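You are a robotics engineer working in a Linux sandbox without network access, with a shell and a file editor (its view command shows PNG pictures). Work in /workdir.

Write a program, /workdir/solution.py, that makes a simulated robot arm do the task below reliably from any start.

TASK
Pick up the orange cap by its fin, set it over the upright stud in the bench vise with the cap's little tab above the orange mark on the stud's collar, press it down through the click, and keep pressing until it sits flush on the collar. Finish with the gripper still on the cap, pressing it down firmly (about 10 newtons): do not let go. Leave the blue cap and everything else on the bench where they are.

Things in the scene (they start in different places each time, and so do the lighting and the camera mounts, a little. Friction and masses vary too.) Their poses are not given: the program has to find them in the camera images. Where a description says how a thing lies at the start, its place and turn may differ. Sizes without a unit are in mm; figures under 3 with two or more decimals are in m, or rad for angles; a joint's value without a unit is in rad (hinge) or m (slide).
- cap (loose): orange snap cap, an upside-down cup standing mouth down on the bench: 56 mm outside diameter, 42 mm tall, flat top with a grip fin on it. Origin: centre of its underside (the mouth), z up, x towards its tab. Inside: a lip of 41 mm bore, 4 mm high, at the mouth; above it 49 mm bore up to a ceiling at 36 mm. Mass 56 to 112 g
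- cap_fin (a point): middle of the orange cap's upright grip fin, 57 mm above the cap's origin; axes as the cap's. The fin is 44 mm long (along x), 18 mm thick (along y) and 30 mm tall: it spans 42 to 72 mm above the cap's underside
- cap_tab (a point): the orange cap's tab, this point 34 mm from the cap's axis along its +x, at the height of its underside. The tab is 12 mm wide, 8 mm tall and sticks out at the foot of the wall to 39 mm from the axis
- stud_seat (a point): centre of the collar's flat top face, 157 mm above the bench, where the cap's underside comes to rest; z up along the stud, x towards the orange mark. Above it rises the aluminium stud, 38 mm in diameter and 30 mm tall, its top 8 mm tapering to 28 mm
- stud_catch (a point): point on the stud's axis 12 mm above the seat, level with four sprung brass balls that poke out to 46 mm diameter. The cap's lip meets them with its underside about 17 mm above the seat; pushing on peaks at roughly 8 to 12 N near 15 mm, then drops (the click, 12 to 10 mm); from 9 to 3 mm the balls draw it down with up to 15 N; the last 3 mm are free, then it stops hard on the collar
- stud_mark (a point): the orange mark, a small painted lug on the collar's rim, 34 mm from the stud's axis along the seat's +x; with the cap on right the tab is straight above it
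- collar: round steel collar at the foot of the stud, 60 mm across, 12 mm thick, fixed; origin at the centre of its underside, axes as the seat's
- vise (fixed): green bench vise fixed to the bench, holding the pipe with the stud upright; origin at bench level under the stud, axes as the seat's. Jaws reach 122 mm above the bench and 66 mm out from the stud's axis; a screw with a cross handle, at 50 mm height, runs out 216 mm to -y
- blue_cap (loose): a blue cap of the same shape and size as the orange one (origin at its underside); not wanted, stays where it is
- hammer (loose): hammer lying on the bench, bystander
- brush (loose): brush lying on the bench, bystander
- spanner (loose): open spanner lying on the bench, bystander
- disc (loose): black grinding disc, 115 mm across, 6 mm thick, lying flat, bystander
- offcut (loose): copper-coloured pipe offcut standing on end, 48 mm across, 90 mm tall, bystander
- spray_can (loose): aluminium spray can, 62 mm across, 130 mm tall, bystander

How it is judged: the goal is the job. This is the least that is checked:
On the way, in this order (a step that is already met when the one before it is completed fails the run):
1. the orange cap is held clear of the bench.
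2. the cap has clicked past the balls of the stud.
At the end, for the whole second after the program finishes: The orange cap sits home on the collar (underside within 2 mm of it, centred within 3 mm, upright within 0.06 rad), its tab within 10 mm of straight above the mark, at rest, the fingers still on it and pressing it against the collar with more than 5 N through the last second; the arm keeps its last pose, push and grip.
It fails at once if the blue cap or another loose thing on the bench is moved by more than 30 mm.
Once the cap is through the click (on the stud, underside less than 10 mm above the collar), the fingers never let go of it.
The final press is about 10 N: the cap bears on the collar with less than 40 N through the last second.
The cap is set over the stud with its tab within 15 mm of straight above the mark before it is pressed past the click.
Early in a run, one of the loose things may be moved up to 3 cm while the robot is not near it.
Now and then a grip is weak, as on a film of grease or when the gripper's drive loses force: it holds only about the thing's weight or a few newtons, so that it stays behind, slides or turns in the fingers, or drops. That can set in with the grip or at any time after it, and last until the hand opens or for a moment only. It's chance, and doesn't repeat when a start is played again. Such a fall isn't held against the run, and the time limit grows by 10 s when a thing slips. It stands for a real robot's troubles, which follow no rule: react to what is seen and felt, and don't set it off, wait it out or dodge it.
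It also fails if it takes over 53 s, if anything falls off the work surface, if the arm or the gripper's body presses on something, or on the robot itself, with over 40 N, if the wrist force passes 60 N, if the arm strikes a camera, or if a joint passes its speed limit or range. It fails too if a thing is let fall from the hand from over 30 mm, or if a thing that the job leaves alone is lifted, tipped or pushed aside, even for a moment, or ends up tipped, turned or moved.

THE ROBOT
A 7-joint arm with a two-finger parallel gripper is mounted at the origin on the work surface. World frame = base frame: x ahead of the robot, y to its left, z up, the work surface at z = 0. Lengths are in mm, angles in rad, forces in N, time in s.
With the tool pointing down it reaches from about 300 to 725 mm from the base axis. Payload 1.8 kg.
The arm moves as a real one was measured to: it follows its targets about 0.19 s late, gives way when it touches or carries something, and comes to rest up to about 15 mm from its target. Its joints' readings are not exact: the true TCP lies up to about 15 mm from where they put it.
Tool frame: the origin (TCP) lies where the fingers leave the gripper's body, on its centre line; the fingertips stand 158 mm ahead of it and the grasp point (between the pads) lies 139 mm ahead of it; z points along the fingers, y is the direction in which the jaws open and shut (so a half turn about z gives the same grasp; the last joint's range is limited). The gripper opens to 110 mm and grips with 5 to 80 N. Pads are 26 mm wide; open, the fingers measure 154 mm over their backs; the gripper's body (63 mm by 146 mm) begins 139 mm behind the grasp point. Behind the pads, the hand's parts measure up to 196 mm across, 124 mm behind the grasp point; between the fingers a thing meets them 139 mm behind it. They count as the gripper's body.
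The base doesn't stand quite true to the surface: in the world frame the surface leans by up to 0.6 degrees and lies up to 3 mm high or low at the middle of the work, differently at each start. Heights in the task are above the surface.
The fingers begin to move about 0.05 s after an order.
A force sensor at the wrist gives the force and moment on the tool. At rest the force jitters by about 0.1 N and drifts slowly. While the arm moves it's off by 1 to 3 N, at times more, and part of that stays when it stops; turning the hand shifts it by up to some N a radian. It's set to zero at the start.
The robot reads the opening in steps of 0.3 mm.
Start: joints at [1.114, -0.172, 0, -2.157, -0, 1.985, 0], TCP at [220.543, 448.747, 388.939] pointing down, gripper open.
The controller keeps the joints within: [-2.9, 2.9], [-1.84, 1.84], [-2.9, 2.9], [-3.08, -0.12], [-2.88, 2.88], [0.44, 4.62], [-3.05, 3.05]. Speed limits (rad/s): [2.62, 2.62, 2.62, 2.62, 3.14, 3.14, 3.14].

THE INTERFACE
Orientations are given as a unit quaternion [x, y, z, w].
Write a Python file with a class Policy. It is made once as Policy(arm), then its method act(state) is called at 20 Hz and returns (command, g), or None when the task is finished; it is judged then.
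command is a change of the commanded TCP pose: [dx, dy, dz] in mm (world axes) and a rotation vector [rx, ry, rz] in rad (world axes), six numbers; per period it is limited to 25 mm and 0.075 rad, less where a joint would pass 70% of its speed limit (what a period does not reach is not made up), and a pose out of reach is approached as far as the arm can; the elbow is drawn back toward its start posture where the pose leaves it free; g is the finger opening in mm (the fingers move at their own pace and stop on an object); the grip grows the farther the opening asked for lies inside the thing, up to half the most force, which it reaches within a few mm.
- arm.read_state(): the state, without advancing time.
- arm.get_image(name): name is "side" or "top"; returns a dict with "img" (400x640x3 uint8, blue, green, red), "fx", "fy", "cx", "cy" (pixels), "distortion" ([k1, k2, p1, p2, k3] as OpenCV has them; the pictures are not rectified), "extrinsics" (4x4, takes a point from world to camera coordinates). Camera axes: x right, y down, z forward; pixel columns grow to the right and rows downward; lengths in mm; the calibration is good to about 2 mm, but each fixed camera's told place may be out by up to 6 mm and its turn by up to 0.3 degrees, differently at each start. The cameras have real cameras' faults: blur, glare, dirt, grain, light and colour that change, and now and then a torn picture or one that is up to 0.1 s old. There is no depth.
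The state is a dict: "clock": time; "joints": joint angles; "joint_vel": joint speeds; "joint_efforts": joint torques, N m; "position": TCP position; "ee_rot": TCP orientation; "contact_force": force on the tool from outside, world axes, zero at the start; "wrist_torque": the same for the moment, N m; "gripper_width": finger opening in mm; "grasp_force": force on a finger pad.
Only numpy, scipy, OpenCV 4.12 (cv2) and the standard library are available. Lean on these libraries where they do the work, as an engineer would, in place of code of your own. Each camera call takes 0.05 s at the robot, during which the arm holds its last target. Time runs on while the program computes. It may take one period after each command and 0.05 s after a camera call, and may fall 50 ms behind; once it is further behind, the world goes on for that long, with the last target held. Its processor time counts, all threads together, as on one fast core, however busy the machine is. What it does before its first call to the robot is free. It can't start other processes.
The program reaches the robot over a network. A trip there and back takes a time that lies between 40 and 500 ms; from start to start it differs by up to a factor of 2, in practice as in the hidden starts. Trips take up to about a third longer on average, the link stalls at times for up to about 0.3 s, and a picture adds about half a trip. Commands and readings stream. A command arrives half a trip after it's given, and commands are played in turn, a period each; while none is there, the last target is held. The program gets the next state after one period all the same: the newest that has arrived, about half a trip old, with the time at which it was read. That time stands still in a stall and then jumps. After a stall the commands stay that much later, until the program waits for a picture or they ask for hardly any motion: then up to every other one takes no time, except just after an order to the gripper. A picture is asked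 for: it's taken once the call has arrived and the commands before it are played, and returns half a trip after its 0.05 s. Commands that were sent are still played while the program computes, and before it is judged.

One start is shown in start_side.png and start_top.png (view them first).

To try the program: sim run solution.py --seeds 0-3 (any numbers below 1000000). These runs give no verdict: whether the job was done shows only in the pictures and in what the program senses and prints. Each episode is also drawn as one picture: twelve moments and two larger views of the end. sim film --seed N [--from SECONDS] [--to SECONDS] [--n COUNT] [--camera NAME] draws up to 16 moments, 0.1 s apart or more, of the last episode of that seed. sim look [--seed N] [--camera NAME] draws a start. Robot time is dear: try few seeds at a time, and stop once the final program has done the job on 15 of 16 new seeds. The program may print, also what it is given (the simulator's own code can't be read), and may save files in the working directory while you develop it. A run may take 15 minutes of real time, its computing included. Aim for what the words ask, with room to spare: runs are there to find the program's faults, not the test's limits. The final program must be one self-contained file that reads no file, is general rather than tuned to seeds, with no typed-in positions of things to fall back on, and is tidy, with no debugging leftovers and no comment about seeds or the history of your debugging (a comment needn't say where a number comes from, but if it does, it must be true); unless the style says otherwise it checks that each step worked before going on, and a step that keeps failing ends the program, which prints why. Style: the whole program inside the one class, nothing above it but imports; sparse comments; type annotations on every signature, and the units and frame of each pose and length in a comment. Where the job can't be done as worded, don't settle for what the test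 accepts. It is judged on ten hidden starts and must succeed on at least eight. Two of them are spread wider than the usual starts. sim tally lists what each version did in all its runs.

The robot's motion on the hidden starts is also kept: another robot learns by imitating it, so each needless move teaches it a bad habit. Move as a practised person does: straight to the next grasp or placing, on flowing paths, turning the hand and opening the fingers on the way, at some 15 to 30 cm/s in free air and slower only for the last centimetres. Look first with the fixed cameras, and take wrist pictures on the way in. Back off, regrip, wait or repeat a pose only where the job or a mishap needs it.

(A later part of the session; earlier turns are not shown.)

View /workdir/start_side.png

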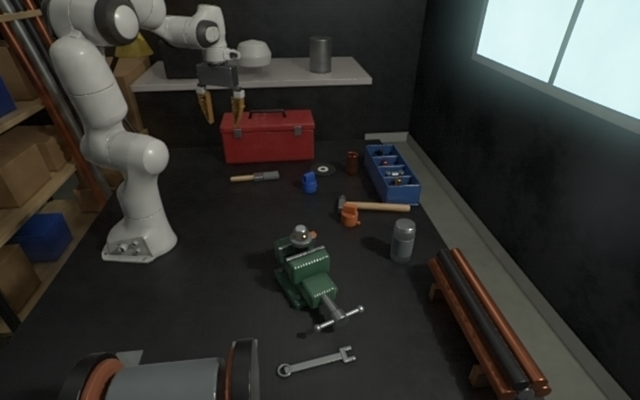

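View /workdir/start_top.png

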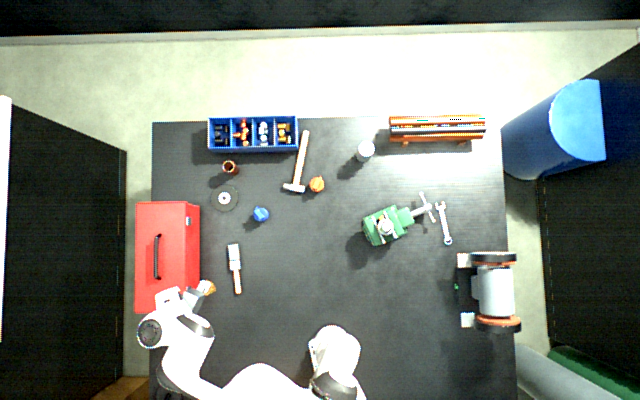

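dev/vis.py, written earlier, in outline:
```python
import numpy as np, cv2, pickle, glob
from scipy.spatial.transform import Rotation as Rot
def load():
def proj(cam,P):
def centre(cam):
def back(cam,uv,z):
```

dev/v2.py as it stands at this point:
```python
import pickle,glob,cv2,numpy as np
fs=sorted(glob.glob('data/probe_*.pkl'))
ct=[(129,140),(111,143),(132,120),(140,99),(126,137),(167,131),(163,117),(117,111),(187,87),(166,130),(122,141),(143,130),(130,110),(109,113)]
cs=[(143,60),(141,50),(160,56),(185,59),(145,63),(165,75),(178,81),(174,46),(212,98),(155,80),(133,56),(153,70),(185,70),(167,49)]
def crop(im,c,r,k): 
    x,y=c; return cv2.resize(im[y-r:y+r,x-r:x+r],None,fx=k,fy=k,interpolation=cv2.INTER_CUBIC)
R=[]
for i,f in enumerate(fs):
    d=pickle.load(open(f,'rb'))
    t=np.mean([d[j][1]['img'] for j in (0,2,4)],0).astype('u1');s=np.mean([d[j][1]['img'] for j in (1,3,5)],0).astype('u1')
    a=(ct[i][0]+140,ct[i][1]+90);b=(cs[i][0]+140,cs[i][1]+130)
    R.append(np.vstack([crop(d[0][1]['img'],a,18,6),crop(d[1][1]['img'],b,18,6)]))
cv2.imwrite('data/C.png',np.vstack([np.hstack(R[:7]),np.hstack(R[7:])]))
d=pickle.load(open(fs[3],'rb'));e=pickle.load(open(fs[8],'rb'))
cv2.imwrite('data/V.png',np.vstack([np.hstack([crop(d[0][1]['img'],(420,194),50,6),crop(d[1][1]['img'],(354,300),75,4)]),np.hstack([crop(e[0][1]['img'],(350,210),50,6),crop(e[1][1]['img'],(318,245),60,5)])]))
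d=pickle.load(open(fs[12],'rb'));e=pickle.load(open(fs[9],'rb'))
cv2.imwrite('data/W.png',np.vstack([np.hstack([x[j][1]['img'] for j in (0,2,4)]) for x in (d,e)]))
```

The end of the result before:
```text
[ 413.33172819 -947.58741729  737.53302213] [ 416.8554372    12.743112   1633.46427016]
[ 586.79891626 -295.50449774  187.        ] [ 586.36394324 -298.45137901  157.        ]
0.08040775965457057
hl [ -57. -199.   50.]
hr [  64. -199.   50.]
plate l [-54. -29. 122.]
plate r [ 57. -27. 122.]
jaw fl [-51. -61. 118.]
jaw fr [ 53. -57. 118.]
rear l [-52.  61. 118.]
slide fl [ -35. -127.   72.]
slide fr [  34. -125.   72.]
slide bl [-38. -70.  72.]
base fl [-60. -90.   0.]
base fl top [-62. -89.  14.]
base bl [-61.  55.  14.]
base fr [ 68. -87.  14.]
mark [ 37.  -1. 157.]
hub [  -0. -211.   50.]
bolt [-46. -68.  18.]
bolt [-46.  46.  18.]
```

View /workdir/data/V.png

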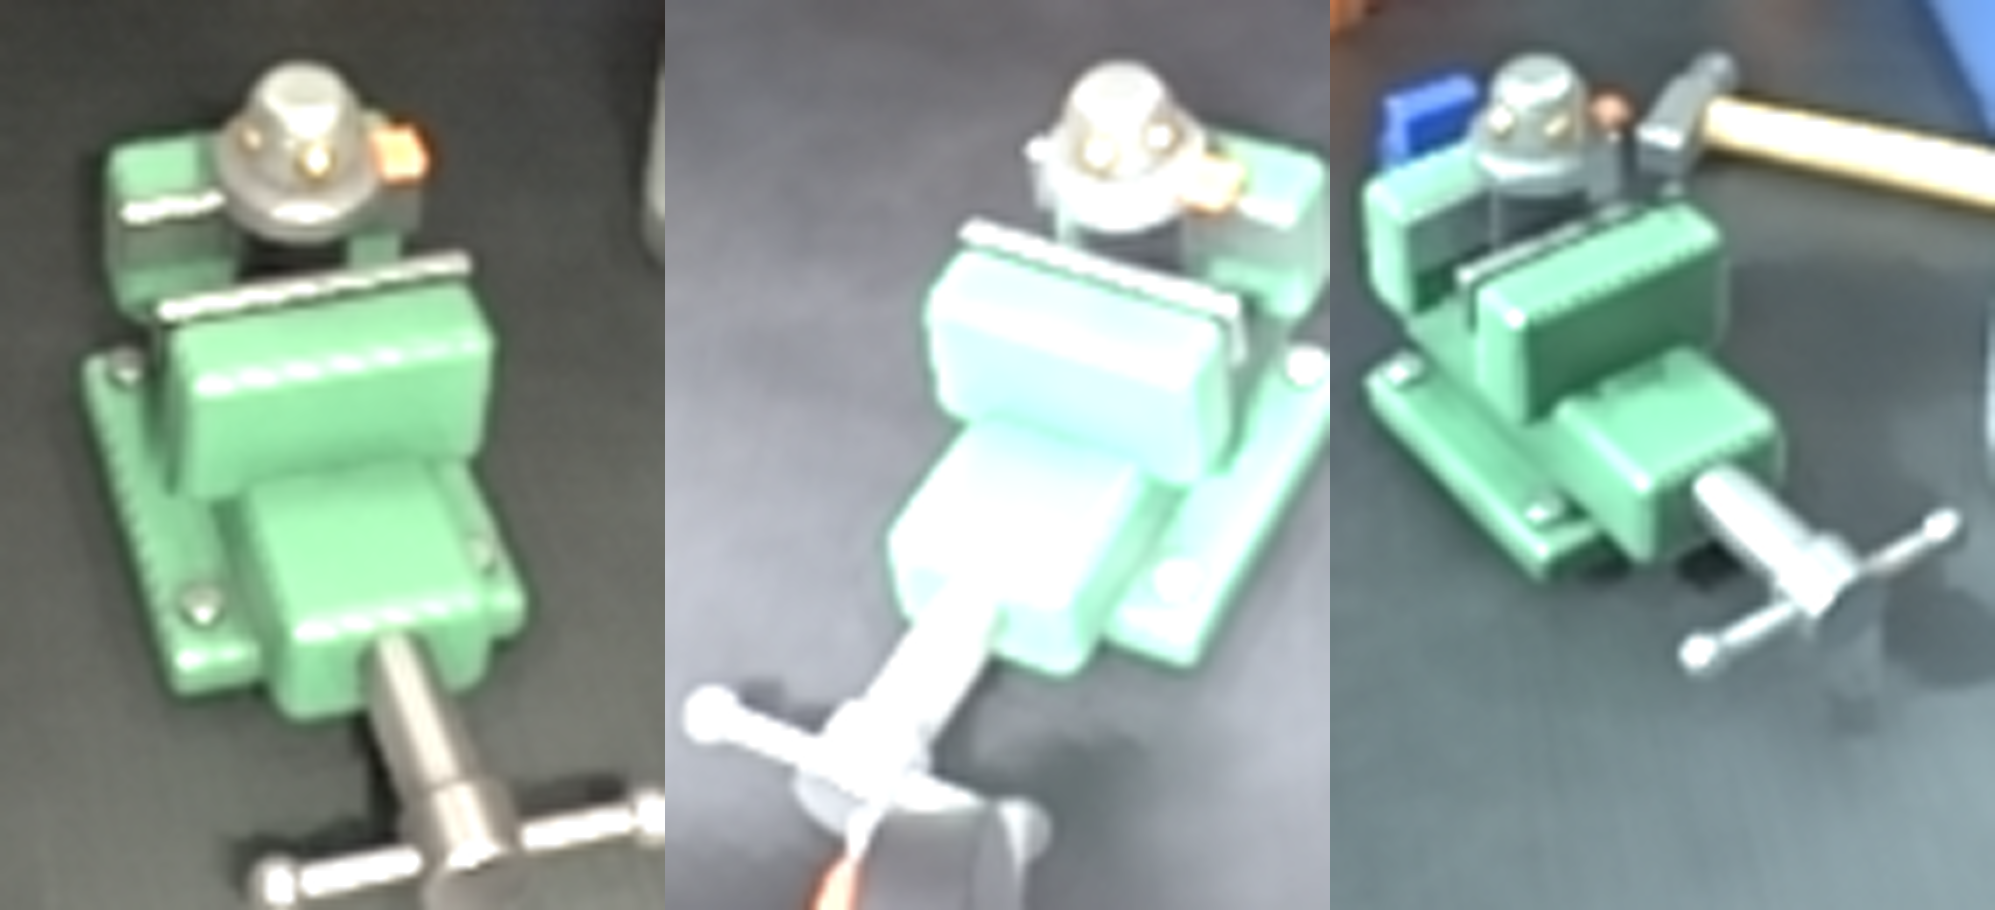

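```bash
cd /workdir; cat > dev/fit.py <<'E'
from vis import *
import time
from scipy.ndimage import gaussian_filter
cv2.setNumThreads(1)
def prism(lo,hi,mat,layer):
    n=len(lo);V=np.vstack([lo,hi]).astype(float)
    F=[[i,(i+1)%n,n+(i+1)%n,n+i] for i in range(n)]+[list(range(n)),list(range(n,2*n))]
    N=np.array([np.cross(V[f[2]]-V[f[0]],V[f[-1]]-V[f[1]]) for f in F]);N/=np.linalg.norm(N,axis=1)[:,None]
    C=np.array([V[f].mean(0) for f in F]);N*=np.sign(((C-V.mean(0))*N).sum(1))[:,None]
    return dict(V=V,F=F,N=N,C=C,mat=mat,layer=layer,mid=V.mean(0))
def box(x0,x1,y0,y1,z0,z1,mat,layer):
    r=np.array([[x0,y0,0],[x1,y0,0],[x1,y1,0],[x0,y1,0]]);return prism(r+[0,0,z0],r+[0,0,z1],mat,layer)
def rod(a,b,r0,r1,mat,layer,n=16):
    a,b=np.array(a,float),np.array(b,float);t=np.arange(n)*2*np.pi/n
    k=np.argmax(abs(b-a));ring=np.roll(np.c_[0*t,np.cos(t),np.sin(t)],k,1)*(1+np.pi**2/3/n**2)
    return prism(a+r0*ring,b+r1*ring,mat,layer)
CAP=[rod((0,0,0),(0,0,42),28,28,0,0),box(28,39,-6,6,0,8,0,0),box(-22,22,-9,9,42,72,0,1)]
VP=dict(bx=62,by0=-90,by1=62,bz=14,sx=35,sy0=-127,sy1=70,sz0=25,sz1=72,jx=52,jy=64,jz0=65,jz1=118,px=55,py0=21,py1=28,pz0=98,pr=21,sr=9,hy=-199,hx=62,hr=5,hubr=15,huby=-184,mx=42,my=7,mz0=147,mz1=157,kx=30,ky0=-60,ky1=70)
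def vise(p):
    g=type('o',(),p)
    return [box(-g.bx,g.bx,g.by0,g.by1,0,g.bz,0,0),box(-g.kx,g.kx,g.ky0,g.ky1,g.bz,g.sz0,0,1),box(-g.sx,g.sx,g.sy0,g.sy1,g.sz0,g.sz1,0,2),
     box(-g.jx,g.jx,g.py1,g.jy,g.jz0,g.jz1,0,3),box(-g.px,g.px,g.py0,g.py1,g.pz0,122,1,4),rod((0,0,g.sz1),(0,0,145),g.pr,g.pr,3,5),
     box(-g.px,g.px,-g.py1,-g.py0,g.pz0,122,1,6),box(-g.jx,g.jx,-g.jy,-g.py1,max(g.jz0,0),g.jz1,0,7),
     rod((0,g.sy0,50),(0,g.huby,50),g.sr,g.sr,1,8,8),rod((-g.hx,g.hy,50),(g.hx,g.hy,50),g.hr,g.hr,1,9,8),rod((0,g.huby,50),(0,-216,50),g.hubr,g.hubr,1,10,8),
     rod((0,0,145),(0,0,157),30,30,4,11),box(29,g.mx,-g.my,g.my,g.mz0,g.mz1,2,11),rod((0,0,157),(0,0,179),19,19,4,12),rod((0,0,179),(0,0,187),19,14,4,13)]
SS=4
MIX=np.array([[.2,.2,.2],[-.7,0,.7],[-.5,1,-.5]],np.float32)
def labels(cam,model,R,t,roi,ss=SS):
    x0,y0,x1,y1=roi;L=np.zeros(((y1-y0)*ss,(x1-x0)*ss),np.uint8)
    eye=R.T@(centre(cam)-t);nm=1+max(p['mat'] for p in model);tab=[np.zeros((nm,4))]
    for p in sorted(model,key=lambda p:(p['layer'],-p['mid'][:2]@-eye[:2])):
        uv=np.round((((proj(cam,p['V']@R.T+t)-[x0,y0])+.5)*ss-.5)*16).astype(np.int32)
        for i in np.flatnonzero(((eye-p['C'])*p['N']).sum(1)>0):
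            cv2.fillConvexPoly(L,uv[p['F'][i]],len(tab),8,4)
            row=np.zeros((nm,4));row[p['mat'],0]=1;row[p['mat'],1:]=p['N'][i];tab.append(row)
    return L,np.array(tab,np.float32).reshape(len(tab),-1)
def shade(L,tab,ss=SS,blur=.8):
    out=[]
    for k in range(0,tab.shape[1],4):
        im=np.take(tab[:,k:k+4],L,axis=0)
        out.append(cv2.GaussianBlur(cv2.resize(im,None,fx=1/ss,fy=1/ss,interpolation=cv2.INTER_AREA),(0,0),blur))
    return np.concatenate(out,2)
def window(cam,model,R,t,pad):
    uv=proj(cam,np.vstack([p['V'] for p in model])@R.T+t)
    lo=np.clip(uv.min(0)-pad,0,[630,390]).astype(int);hi=np.clip(uv.max(0)+pad+1,lo+8,[640,400]).astype(int)
    return (*lo,*hi)
def feat(cam): return cv2.GaussianBlur(cam['img'].astype(np.float32)@MIX.T,(0,0),.6)
def backdrop(I,cov,s=2.5):
    w=1-cv2.dilate((cov>.05).astype(np.float32),np.ones((3,3)))
    num=0;den=0
    for sg,k in((s,1),(4*s,.02)):
        num=num+k*cv2.GaussianBlur(I*w[...,None],(0,0),sg);den=den+k*cv2.GaussianBlur(w,(0,0),sg)
    return (num+1e-5*np.median(I[w>0],0))/(den[...,None]+1e-5)
def colours(B,I,bg,scale,w=None,it=2):
    cov=B[...,::4].sum(-1,keepdims=True);A=B.reshape(-1,B.shape[2]);y=(I-(1-cov)*bg).reshape(-1,3)
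    lam=np.tile([1e-3,1,1,1],B.shape[2]//4)*.5
    w=np.ones(len(A),np.float32) if w is None else w
    for _ in range(it):
        c=np.linalg.solve((A.T*w)@A+np.diag(lam),(A.T*w)@y).astype(np.float32);r=y-A@c
        w=1/(1+(r**2).sum(1)/scale**2)
    return c,r,w
def fit(cam,model,pose,iters=8,pad=8,ss=SS,zsig=None,ret=False,scale=12):
    pose=np.array(pose,float);F=cam.setdefault('F',feat(cam))
    roi=window(cam,model,Rz(pose[3]),pose[:3],pad);I=F[roi[1]:roi[3],roi[0]:roi[2]]
    size=max(np.abs(p['V'][:,:2]).max() for p in model);z0=pose[2]
    for it in range(iters):
        L,tab=labels(cam,model,Rz(pose[3]),pose[:3],roi,ss);B=shade(L,tab,ss,1.)
        cov=B[...,::4].sum(-1);bg=backdrop(I,cov)
        c,r,w=colours(B,I,bg,scale*(2 if it<iters//2 else 1))
        def pic(p):
            L,tab=labels(cam,model,Rz(p[3]),p[:3],roi,ss)
            s=shade(L,np.c_[tab@c,tab[:,::4].sum(1)],ss,1.);return s[...,:3]+(1-s[...,3:])*bg
        J=[];steps=[1.5,1.5,1.5,3/size]
        idx=[0,1,3]
        for k in idx:
            d=np.eye(4)[k]*steps[k];J.append(((pic(pose+d)-pic(pose-d))/(2*steps[k])).ravel())
        J=np.array(J,float);W=np.repeat(w,3);H=(J*W)@J.T
        dp=np.linalg.solve(H+1e-6*np.eye(3),(J*W)@r.ravel());pose[idx]+=1.3*dp
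    cost=np.log1p((r**2).sum(1)/scale**2).sum()
    if ret: return pose,cost,I,I-r.reshape(I.shape),roi,bg
    return pose,cost
def show(I,k=5):
    return cv2.resize(np.clip(I@np.linalg.inv(MIX).T,0,255).astype('u1'),None,fx=k,fy=k,interpolation=cv2.INTER_CUBIC)
def tile(L,n):
    h=max(i.shape[0] for i in L);w=max(i.shape[1] for i in L)
    L=[np.pad(i,((0,h-i.shape[0]),(0,w-i.shape[1]),(0,0))) for i in L]
    while len(L)%n:L.append(L[0]*0)
    return np.vstack([np.hstack(L[i:i+n]) for i in range(0,len(L),n)])
def green(cam):
    f=cv2.GaussianBlur(cam['img'].astype(np.float32),(0,0),1.2)
    return (f[...,1]-.7*f[...,2]-.3*f[...,0])/(f[...,1]+20)
def coarse_vise(cam,model):
    g=green(cam);m=cv2.morphologyEx((g>.12).astype('u1'),cv2.MORPH_CLOSE,np.ones((5,5)))
    n,lab,st,ce=cv2.connectedComponentsWithStats(m)
    best=[(st[i,4],i) for i in range(1,n) if 300<np.hypot(*back(cam,ce[i],70)[:2])<780]
    if not best: return None
    i=max(best)[1];c=back(cam,ce[i],70);res=[]
    for yaw in np.arange(-1,1.01,.1):
        t=c*[1,1,0]+Rz(yaw)@[0,25,0];roi=window(cam,model,Rz(yaw),t,4)
        L,tab=labels(cam,model,Rz(yaw),t,roi,1);T=tab[:,0][L]
        G=np.pad(np.clip(g,0,.2),15)[roi[1]:roi[3]+30,roi[0]:roi[2]+30]
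        _,s,_,loc=cv2.minMaxLoc(cv2.matchTemplate(G-.1,T,cv2.TM_CCORR))
        res.append((s,*back(cam,proj(cam,t)+loc-15,0),yaw))
    return np.array(max(res)[1:])
if __name__=='__main__':
    D=load();M=vise(VP);out=[];P={}
    for i,d in enumerate(D):
        s=d[1][1];t0=time.time();p0=coarse_vise(s,M);t1=time.time()
        p,c,I,m,*_=fit(s,M,p0,ret=True,ss=3);t2=time.time();q,c2,I2,m2,*_=fit(d[0][1],M,p,ret=True,iters=12)
        print(i,p0.round(2),p.round(2),q.round(2),round(t1-t0,2),round(t2-t1,2));P[i]=(p,q)
        if i<6:out+=[show(I,3),show(m,3),show(I2,3),show(m2,3)]
    cv2.imwrite('data/V.png',tile(out,8));pickle.dump(P,open('data/vp.pkl','wb'))
E
OMP_NUM_THREADS=1 python3 dev/fit.py
```

View /workdir/data/V.png

```text
0 [ 5.1864e+02 -1.2938e+02  0.0000e+00 -5.0000e-01] [ 5.1726e+02 -1.2834e+02  0.0000e+00 -4.5000e-01] [ 5.2325e+02 -1.2710e+02  0.0000e+00 -4.6000e-01] 0.06 0.13
1 [ 5.3681e+02 -6.1590e+01  0.0000e+00  5.0000e-01] [ 5.4083e+02 -6.3420e+01  0.0000e+00  4.5000e-01] [ 5.3367e+02 -4.5870e+01  0.0000e+00  4.5000e-01] 0.05 0.13
2 [ 4.5047e+02 -2.8312e+02  0.0000e+00 -4.0000e-01] [ 4.4984e+02 -2.8547e+02  0.0000e+00 -4.1000e-01] [ 4.5325e+02 -2.8485e+02  0.0000e+00 -4.4000e-01] 0.05 0.15
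3 [ 5.8724e+02 -2.9512e+02  0.0000e+00  1.0000e-01] [ 5.8775e+02 -2.9742e+02  0.0000e+00  9.0000e-02] [ 5.8811e+02 -2.9624e+02  0.0000e+00  9.0000e-02] 0.05 0.15
4 [ 4.3319e+02 -1.9429e+02  0.0000e+00 -3.0000e-01] [ 4.3000e+02 -1.9547e+02  0.0000e+00 -2.6000e-01] [ 4.2866e+02 -1.9216e+02  0.0000e+00 -2.6000e-01] 0.05 0.14
5 [ 5.1069e+02 -1.0203e+02  0.0000e+00 -4.0000e-01] [ 5.1216e+02 -1.0342e+02  0.0000e+00 -4.2000e-01] [ 5.1164e+02 -1.0564e+02  0.0000e+00 -4.4000e-01] 0.05 0.12
6 [445.93 -70.73   0.    -0.5 ] [442.98 -71.05   0.    -0.45] [441.15 -85.17   0.    -0.45] 0.05 0.13
7 [ 5.5211e+02 -1.1756e+02  0.0000e+00 -3.0000e-01] [ 5.5213e+02 -1.2109e+02  0.0000e+00 -2.8000e-01] [ 5.5646e+02 -1.2466e+02  0.0000e+00 -2.9000e-01] 0.05 0.12
8 [ 5.215e+02 -6.549e+01  0.000e+00  3.000e-01] [ 5.2026e+02 -6.3120e+01  0.0000e+00  2.8000e-01] [ 5.2191e+02 -5.8850e+01  0.0000e+00  2.8000e-01] 0.05 0.12
9 [ 5.6659e+02 -8.6590e+01 -0.0000e+00  1.0000e-01] [ 5.6726e+02 -8.8640e+01 -0.0000e+00  8.0000e-02] [ 5.7789e+02 -8.8760e+01 -0.0000e+00  8.0000e-02] 0.05 0.12
10 [ 5.9564e+02 -2.1876e+02  0.0000e+00 -4.0000e-01] [ 5.9311e+02 -2.2203e+02  0.0000e+00 -3.7000e-01] [ 5.9379e+02 -2.2807e+02  0.0000e+00 -3.7000e-01] 0.05 0.12
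11 [ 5.7444e+02 -1.4383e+02 -0.0000e+00  3.0000e-01] [ 5.7570e+02 -1.4674e+02 -0.0000e+00  2.4000e-01] [ 5.8271e+02 -1.4593e+02 -0.0000e+00  2.4000e-01] 0.04 0.13
12 [ 386.36 -245.61    0.     -0.5 ] [ 385.71 -248.33    0.     -0.47] [ 381.2  -254.36    0.     -0.48] 0.05 0.15
13 [ 5.2045e+02 -1.8050e+01  0.0000e+00 -4.0000e-01] [ 5.1777e+02 -1.4520e+01  0.0000e+00 -3.2000e-01] [ 5.2632e+02 -1.5320e+01  0.0000e+00 -3.2000e-01] 0.05 0.11
```

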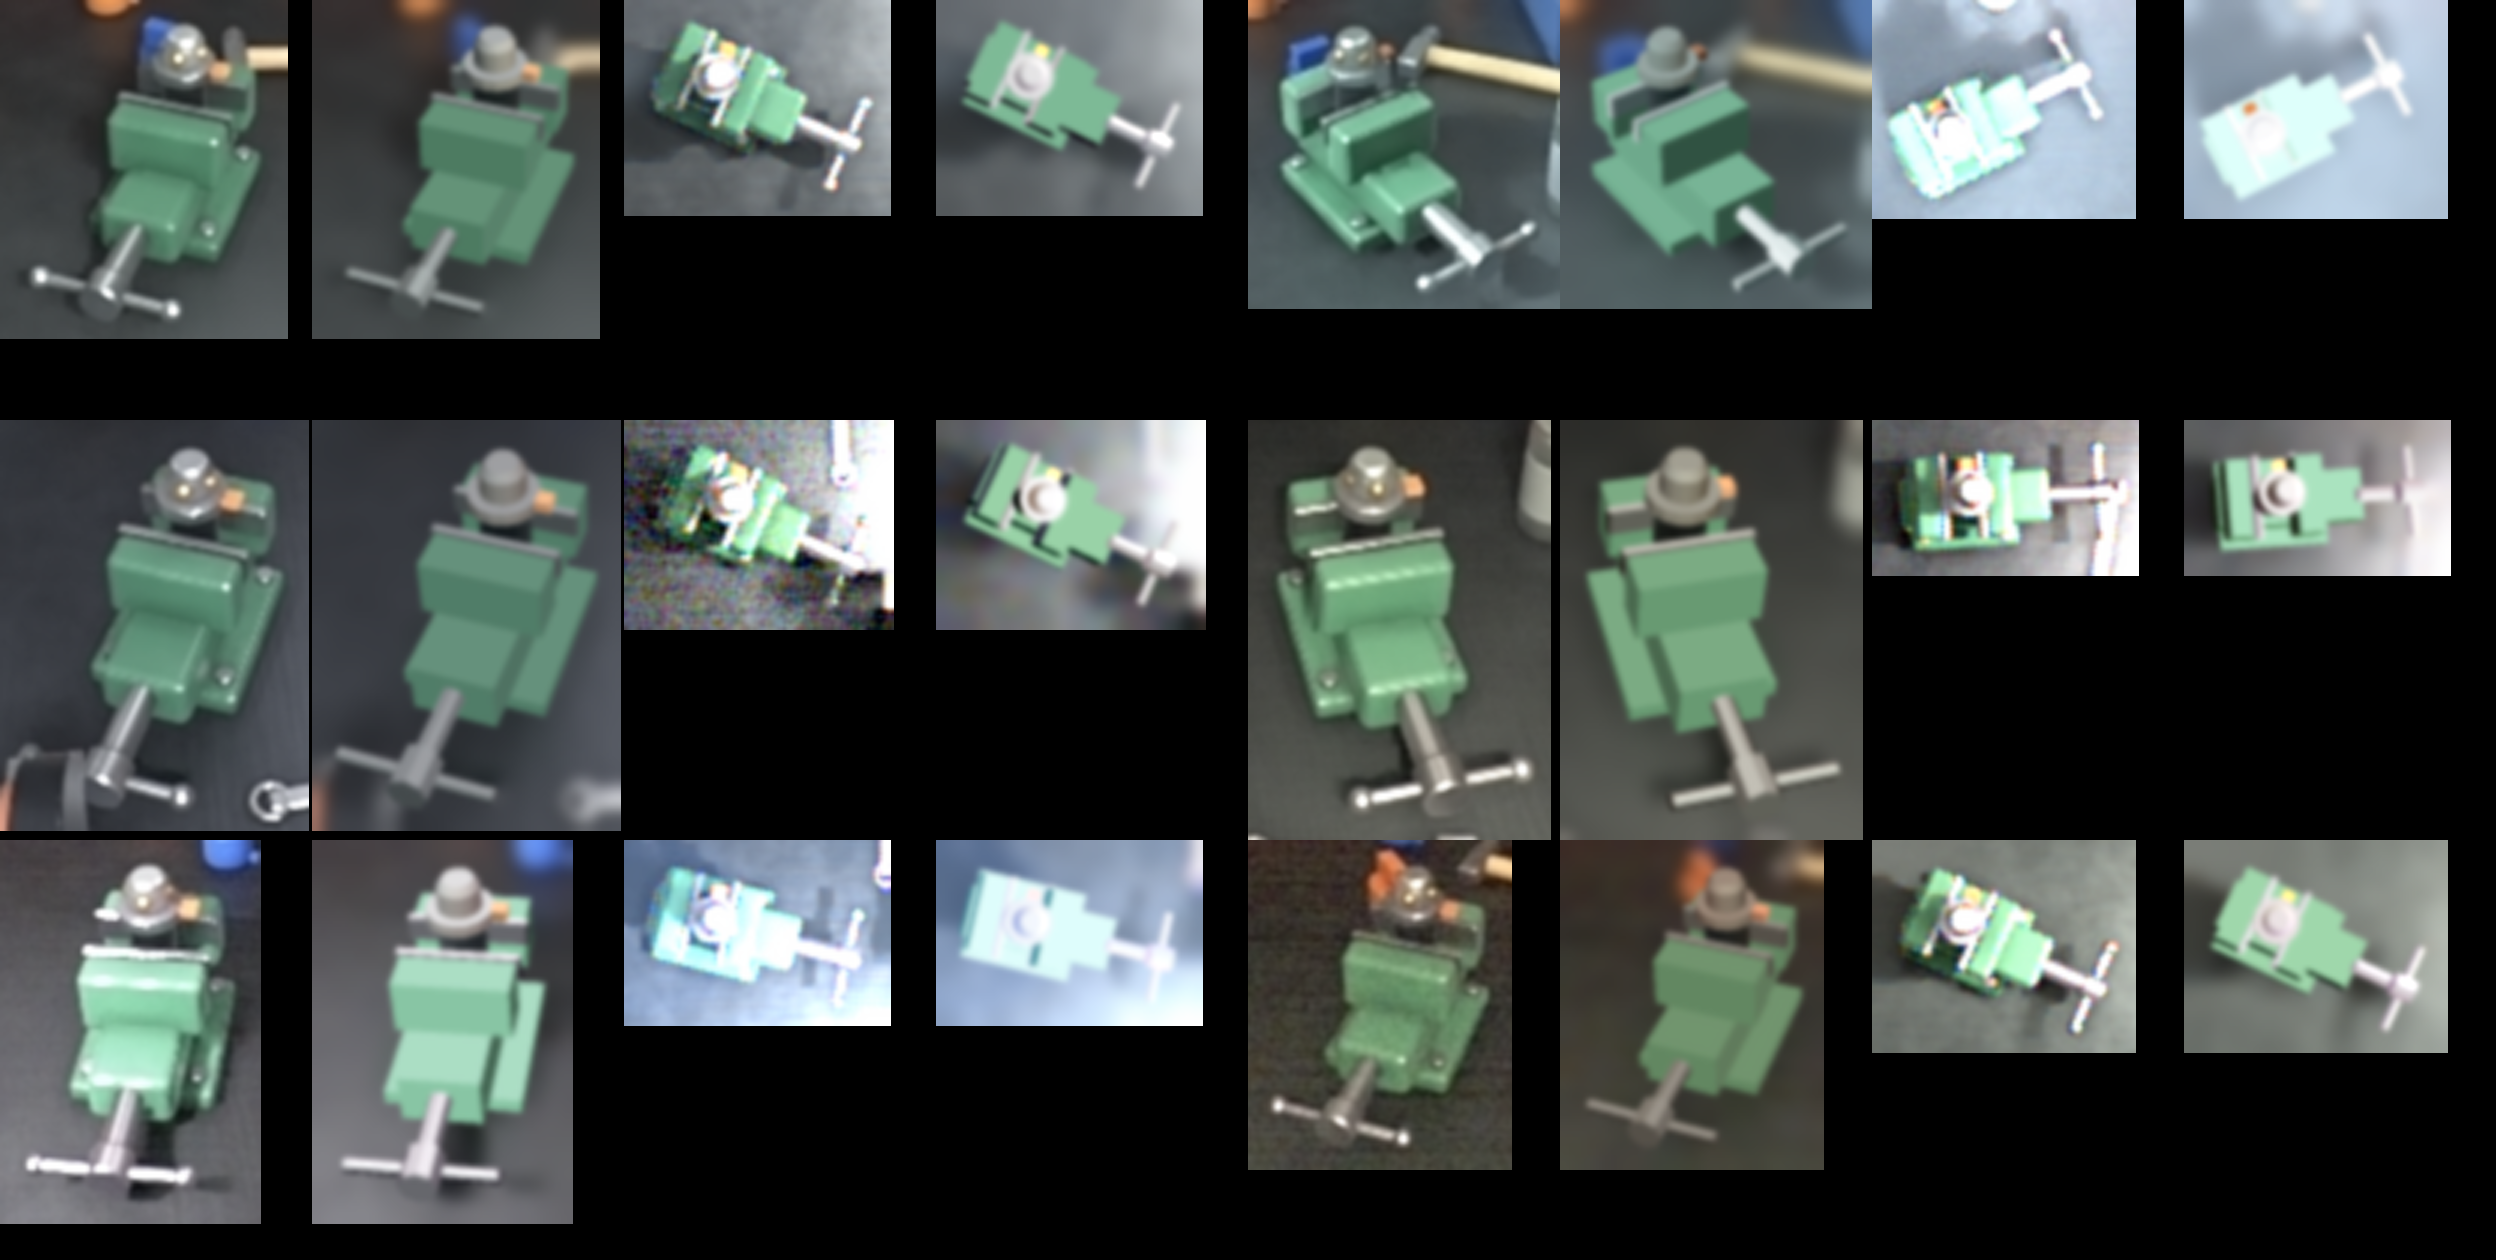

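```bash
cd /workdir; cat > dev/calib.py <<'E'
from fit import *
np.set_printoptions(suppress=True,precision=2,linewidth=160)
def calibrate(items,build,P,keys,rounds=5,ss=4,prior=3.):
    P=dict(P);P0=dict(P)
    for rd in range(rounds):
        M=build(P);Ms=[(build({**P,k:P[k]+1.2}),build({**P,k:P[k]-1.2})) for k in keys]
        H=np.zeros((len(keys),)*2);g=np.zeros(len(keys));tot=0
        for it in items:
            cam,pose,wt=it
            pose[:]=fit(cam,M,pose,iters=4,ss=ss)[0]
            roi=window(cam,M,Rz(pose[3]),pose[:3],8);I=cam['F'][roi[1]:roi[3],roi[0]:roi[2]]
            B=shade(*labels(cam,M,Rz(pose[3]),pose[:3],roi,ss),ss,1.);bg=backdrop(I,B[...,::4].sum(-1));c,r,w=colours(B,I,bg,12)
            tot+=np.log1p((r**2).sum(1)/144).sum()*wt
            def pic(M,p):
                L,tab=labels(cam,M,Rz(p[3]),p[:3],roi,ss);s=shade(L,np.c_[tab@c,tab[:,::4].sum(1)],ss,1.);return (s[...,:3]+(1-s[...,3:])*bg).ravel()
            J=[(pic(a,pose)-pic(b,pose))/2.4 for a,b in Ms]
            for k,s in((0,1.5),(1,1.5),(3,.015)):
                d=np.eye(4)[k]*s;J.append((pic(M,pose+d)-pic(M,pose-d))/2/s)
            J=np.array(J,float);W=np.repeat(w,3)*wt;h=(J*W)@J.T;b=(J*W)@r.ravel();n=len(keys)
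            X=h[:n,n:]@np.linalg.inv(h[n:,n:]);H+=h[:n,:n]-X@h[n:,:n];g+=b[:n]-X@b[n:]
        lam=2000/prior**2
        d=np.linalg.solve(H+lam*np.eye(len(keys)),g-lam*np.array([P[k]-P0[k] for k in keys]))
        for k,x in zip(keys,d):P[k]+=float(np.clip(1.4*x,-3,3))
        print(round(tot),{k:round(P[k],1) for k in keys},flush=True)
    return P
if __name__=='__main__':
    D=load();Q=pickle.load(open('data/vp.pkl','rb'));items=[]
    for i,d in enumerate(D):
        items.append((d[1][1],Q[i][0],1))
        if i in(0,3,5,7,8,10,13):items.append((d[0][1],Q[i][1],.3))
    P=calibrate(items,vise,VP,list(VP),8);pickle.dump(P,open('data/VP.pkl','wb'))
    for i in Q:print(Q[i][0])
E
time OMP_NUM_THREADS=1 python3 dev/calib.py
cat > dev/capt.py <<'E'
from fit import *
np.set_printoptions(suppress=True,precision=2,linewidth=160)
def orange(cam):
    f=cam['img'].astype(np.float32);return f[...,2]-f[...,0]-1.0*np.maximum(0,(f[...,2]-f[...,1])-2.5*(f[...,1]-f[...,0]))
def coarse_cap(cams):
    g=np.stack(np.meshgrid(np.arange(150,780,4.),np.arange(-500,600,4.),[32.]),-1)[:,:,0]
    S=0
    for cam in cams:
        o=orange(cam);b=cv2.GaussianBlur(o,(0,0),4)-cv2.GaussianBlur(o,(0,0),10)
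        uv=proj(cam,g).astype(np.float32);S=S+np.maximum(cv2.remap(b,uv,None,cv2.INTER_LINEAR),0)
    r=np.hypot(g[...,0],g[...,1]);S=S*((r>280)&(r<750));out=[]
    for k in range(3):
        i=np.unravel_index(S.argmax(),S.shape);out.append((*g[i][:2],S[i]));S[np.linalg.norm(g-g[i],axis=2)<70]=0
    return np.array(out)
def scan(cam,pose,yaws):
    F=cam.setdefault('F',feat(cam));sw=CAP+[rod((0,0,0),(0,0,8),39,39,0,0),rod((0,0,42),(0,0,72),24,24,0,1)]
    roi=window(cam,sw,np.eye(3),pose[:3],6);I=F[roi[1]:roi[3],roi[0]:roi[2]]
    bg=backdrop(I,shade(*labels(cam,sw,np.eye(3),pose[:3],roi))[...,0]>.5);out=[]
    for y in yaws:
        c,r,w=colours(shade(*labels(cam,CAP,Rz(y),pose[:3],roi),SS,1.),I,bg,20);out.append(np.log1p((r**2).sum(1)/400).sum())
    return np.array(out)
if __name__=='__main__':
    D=load();out=[];Y=np.arange(24)*np.pi/12
    for i,d in enumerate(D):
        cams=[d[0][1],d[1][1]];t0=time.time();c=coarse_cap(cams);print(i,c.ravel())
        for cam in cams:
            p=fit(cam,CAP[:1]+[rod((0,0,42),(0,0,72),16,16,0,1)],[*c[0,:2],0,0],iters=5)[0]
            s=scan(cam,p,Y);k=s.argmin();res=[]
            for y in (Y[k],Y[k]-np.pi):
                res.append(fit(cam,CAP,[*p[:3],y],iters=5,ret=True))
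            res.sort(key=lambda r:r[1]);print('   ',res[0][0],res[1][0],round(res[1][1]-res[0][1],1),round(s[(k+12)%24]-s[k],1),round(s[(k+6)%24]-s[k],1),round(time.time()-t0,2));out+=[show(res[0][2],4),show(res[0][3],4)]
    cv2.imwrite('data/C.png',tile(out,12))
E
OMP_NUM_THREADS=1 python3 dev/capt.py
```

View /workdir/data/C.png

```text
54971 {'bx': 61.7, 'by0': -87.5, 'by1': 59.0, 'bz': 15.7, 'sx': 36.1, 'sy0': -127.3, 'sy1': 67.6, 'sz0': 26.7, 'sz1': 69.0, 'jx': 52.4, 'jy': 63.7, 'jz0': 62.5, 'jz1': 115.8, 'px': 55.7, 'py0': 22.0, 'py1': 28.0, 'pz0': 95.0, 'pr': 21.2, 'sr': 9.9, 'hy': -202.0, 'hx': 65.0, 'hr': 5.6, 'hubr': 14.9, 'huby': -186.0, 'mx': 42.8, 'my': 7.8, 'mz0': 146.7, 'mz1': 156.2, 'kx': 33.0, 'ky0': -60.0, 'ky1': 68.1}
50242 {'bx': 61.7, 'by0': -87.8, 'by1': 57.2, 'bz': 15.6, 'sx': 36.0, 'sy0': -127.5, 'sy1': 67.1, 'sz0': 27.3, 'sz1': 66.0, 'jx': 52.5, 'jy': 63.7, 'jz0': 61.2, 'jz1': 115.0, 'px': 56.2, 'py0': 22.4, 'py1': 28.2, 'pz0': 92.1, 'pr': 21.5, 'sr': 10.3, 'hy': -203.3, 'hx': 66.0, 'hr': 5.9, 'hubr': 14.6, 'huby': -186.4, 'mx': 43.3, 'my': 8.5, 'mz0': 146.6, 'mz1': 155.8, 'kx': 36.0, 'ky0': -60.2, 'ky1': 66.9}
48572 {'bx': 61.7, 'by0': -87.8, 'by1': 57.1, 'bz': 15.1, 'sx': 35.9, 'sy0': -127.4, 'sy1': 66.5, 'sz0': 27.3, 'sz1': 64.2, 'jx': 52.6, 'jy': 63.7, 'jz0': 60.8, 'jz1': 114.9, 'px': 56.3, 'py0': 22.6, 'py1': 28.3, 'pz0': 91.0, 'pr': 21.5, 'sr': 10.4, 'hy': -203.6, 'hx': 66.4, 'hr': 6.0, 'hubr': 14.4, 'huby': -186.2, 'mx': 43.6, 'my': 9.0, 'mz0': 146.8, 'mz1': 155.9, 'kx': 37.1, 'ky0': -61.9, 'ky1': 66.9}
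48331 {'bx': 61.7, 'by0': -87.7, 'by1': 57.7, 'bz': 14.4, 'sx': 36.1, 'sy0': -127.3, 'sy1': 67.2, 'sz0': 27.4, 'sz1': 63.6, 'jx': 52.6, 'jy': 63.7, 'jz0': 60.7, 'jz1': 114.8, 'px': 56.4, 'py0': 22.5, 'py1': 28.4, 'pz0': 90.7, 'pr': 21.7, 'sr': 10.4, 'hy': -203.8, 'hx': 66.4, 'hr': 6.1, 'hubr': 14.3, 'huby': -186.1, 'mx': 43.8, 'my': 9.4, 'mz0': 147.1, 'mz1': 155.8, 'kx': 36.7, 'ky0': -61.8, 'ky1': 66.3}
48307 {'bx': 61.7, 'by0': -87.7, 'by1': 57.9, 'bz': 14.2, 'sx': 36.1, 'sy0': -127.2, 'sy1': 66.3, 'sz0': 27.3, 'sz1': 63.6, 'jx': 52.6, 'jy': 63.7, 'jz0': 60.7, 'jz1': 114.8, 'px': 56.4, 'py0': 22.5, 'py1': 28.4, 'pz0': 90.6, 'pr': 22.1, 'sr': 10.5, 'hy': -203.8, 'hx': 66.4, 'hr': 6.1, 'hubr': 14.3, 'huby': -186.2, 'mx': 44.0, 'my': 9.8, 'mz0': 147.2, 'mz1': 155.8, 'kx': 37.0, 'ky0': -62.0, 'ky1': 67.4}
48247 {'bx': 61.7, 'by0': -87.6, 'by1': 57.9, 'bz': 14.1, 'sx': 36.1, 'sy0': -127.2, 'sy1': 67.0, 'sz0': 27.3, 'sz1': 63.6, 'jx': 52.6, 'jy': 63.7, 'jz0': 60.6, 'jz1': 114.8, 'px': 56.4, 'py0': 22.5, 'py1': 28.4, 'pz0': 90.7, 'pr': 22.4, 'sr': 10.5, 'hy': -203.8, 'hx': 66.4, 'hr': 6.1, 'hubr': 14.3, 'huby': -186.2, 'mx': 44.1, 'my': 10.0, 'mz0': 147.1, 'mz1': 155.8, 'kx': 37.1, 'ky0': -62.1, 'ky1': 66.6}
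48210 {'bx': 61.6, 'by0': -87.6, 'by1': 58.0, 'bz': 14.0, 'sx': 36.2, 'sy0': -127.3, 'sy1': 66.6, 'sz0': 27.5, 'sz1': 63.5, 'jx': 52.6, 'jy': 63.7, 'jz0': 60.6, 'jz1': 114.8, 'px': 56.4, 'py0': 22.5, 'py1': 28.4, 'pz0': 90.7, 'pr': 22.8, 'sr': 10.5, 'hy': -203.8, 'hx': 66.4, 'hr': 6.1, 'hubr': 14.3, 'huby': -186.0, 'mx': 44.2, 'my': 10.1, 'mz0': 147.1, 'mz1': 155.8, 'kx': 37.0, 'ky0': -61.6, 'ky1': 66.6}
48178 {'bx': 61.6, 'by0': -87.6, 'by1': 58.0, 'bz': 14.0, 'sx': 36.2, 'sy0': -127.2, 'sy1': 66.9, 'sz0': 27.5, 'sz1': 63.6, 'jx': 52.6, 'jy': 63.7, 'jz0': 60.6, 'jz1': 114.8, 'px': 56.4, 'py0': 22.5, 'py1': 28.4, 'pz0': 90.7, 'pr': 23.2, 'sr': 10.5, 'hy': -203.8, 'hx': 66.4, 'hr': 6.1, 'hubr': 14.3, 'huby': -185.8, 'mx': 44.2, 'my': 10.4, 'mz0': 147.1, 'mz1': 155.7, 'kx': 37.1, 'ky0': -62.5, 'ky1': 66.6}
[ 517.74 -126.1     0.     -0.44]
[540.59 -60.52   0.     0.45]
[ 449.85 -283.9     0.     -0.4 ]
[ 587.75 -294.88    0.      0.08]
[ 430.61 -192.39    0.     -0.26]
[ 512.62 -101.21    0.     -0.42]
[443.32 -68.77   0.    -0.44]
[ 552.68 -119.03    0.     -0.28]
[519.83 -61.12   0.     0.28]
[567.1  -85.94  -0.     0.07]
[ 593.94 -219.95    0.     -0.36]
[ 575.55 -144.89   -0.      0.23]
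[ 385.76 -247.38    0.     -0.47]
[518.15 -12.18   0.    -0.31]
0 [458.   240.   160.41 746.    60.    56.75 330.   380.    55.27]
    [459.99 239.59   0.     0.05] [461.92 239.58   0.    -3.28] 45.9 42.7 21.5 0.1
    [454.22 245.35   0.     0.  ] [454.66 246.14   0.    -3.28] 54.4 50.3 130.1 0.17
1 [450.   336.   138.51 742.   100.    51.74 450.   264.    46.6 ]
    [446.11 339.69   0.    -0.01] [448.4  339.54   0.    -3.17] 16.0 21.5 5.4 0.1
    [453.62 320.96   0.     0.05] [454.73 321.12   0.    -3.36] 18.4 6.9 58.1 0.17
2 [538.   232.   201.61 746.    72.    57.83 538.   304.    54.63]
    [540.23 229.76   0.     5.6 ] [541.97 228.91   0.     2.44] 46.7 36.4 27.7 0.09
    [535.48 241.74   0.     5.81] [535.97 240.92   0.     2.51] 3.6 16.3 76.5 0.17
3 [602.   224.   155.78 394.    84.    53.48 394.   156.    49.6 ]
    [603.85 226.31   0.     0.18] [605.24 226.97   0.    -2.89] 32.2 24.6 23.1 0.1
    [604.37 221.36   0.     1.02] [604.81 222.91   0.    -2.08] 18.3 10.6 125.0 0.17
4 [458.   260.   162.53 746.    72.    70.78 242.   484.    57.15]
    [457.23 260.49   0.    -0.14] [458.7  260.7    0.    -3.12] 31.1 28.7 21.7 0.09
    [455.07 268.07   0.    -0.07] [455.48 268.45   0.    -3.25] 56.4 56.6 145.8 0.17
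5 [494.   108.   128.58 742.   100.    52.5  350.   380.    50.1 ]
    [497.44 100.11   0.     1.94] [496.37 101.68   0.    -1.19] 33.6 37.3 26.4 0.1
    [499.12 107.22   0.     2.08] [499.45 108.68   0.    -1.01] 83.9 11.9 157.0 0.17
6 [558.   100.   107.84 230.   480.    61.22 526.   328.    47.49]
    [553.26  97.87   0.     5.76] [554.81  97.33   0.     2.95] 25.5 37.9 15.7 0.09
    [557.86 111.81   0.     5.78] [558.45 111.67   0.     2.59] 44.4 22.6 70.9 0.16
7 [562.   312.   165.28 426.   108.    64.46 538.   116.    62.94]
    [565.81 316.67   0.     4.27] [565.7  316.7    0.     0.84] 21.5 25.7 65.6 0.09
    [561.37 331.4    0.     4.29] [561.26 330.56   0.     1.15] 9.2 4.8 82.1 0.16
8 [674.    -4.   148.92 530.   288.    57.26 414.   252.    49.48]
    [676.34  -3.36   0.     5.08] [676.91  -5.03   0.     1.98] 73.1 52.5 29.2 0.09
    [673.55  -7.46   0.     5.1 ] [673.66  -8.12   0.     1.91] 24.1 17.1 121.7 0.15
9 [498.   116.   136.24 510.   524.    56.18 290.   368.    54.24]
    [508.72  94.22   0.     2.36] [506.38  97.46   0.     5.29] 60.3 6.0 16.9 0.08
    [496.13 100.92   0.     2.33] [495.21 103.51   0.     5.3 ] 71.3 3.2 50.3 0.15
10 [414.   272.   150.17 738.   124.    61.27 298.   392.    52.41]
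    [414.76 270.79   0.     0.22] [416.62 271.56   0.    -3.03] 41.5 48.0 50.7 0.09
    [411.53 291.13   0.     0.29] [411.84 292.16   0.    -2.78] 87.3 33.6 80.3 0.15
11 [490.   204.   191.3  746.    76.    67.01 470.   272.    54.26]
    [496.32 201.4    0.     2.62] [494.34 202.28   0.    -0.56] 12.5 18.1 43.9 0.09
    [486.03 204.34   0.     2.53] [485.62 204.77   0.    -0.57] 50.6 36.2 116.2 0.17
12 [570.   160.    89.66 574.   232.    51.12 566.    88.    42.81]
    [558.47 213.69   0.     3.3 ] [555.96 189.43   0.     5.53] 0.0 0.0 0.0 0.08
    [573.58 163.38   0.     4.74] [573.74 163.29   0.     1.6 ] 17.3 11.8 137.6 0.15
13 [562.   328.   138.43 742.   100.    58.68 674.   120.    47.81]
    [566.45 328.45   0.     6.  ] [568.64 328.72   0.     3.02] 61.0 49.1 25.0 0.09
    [556.04 331.     0.     2.59] [555.53 330.88   0.     5.86] 16.7 14.7 94.4 0.15

real	0m31.570s
user	0m31.324s
sys	0m0.188s
```

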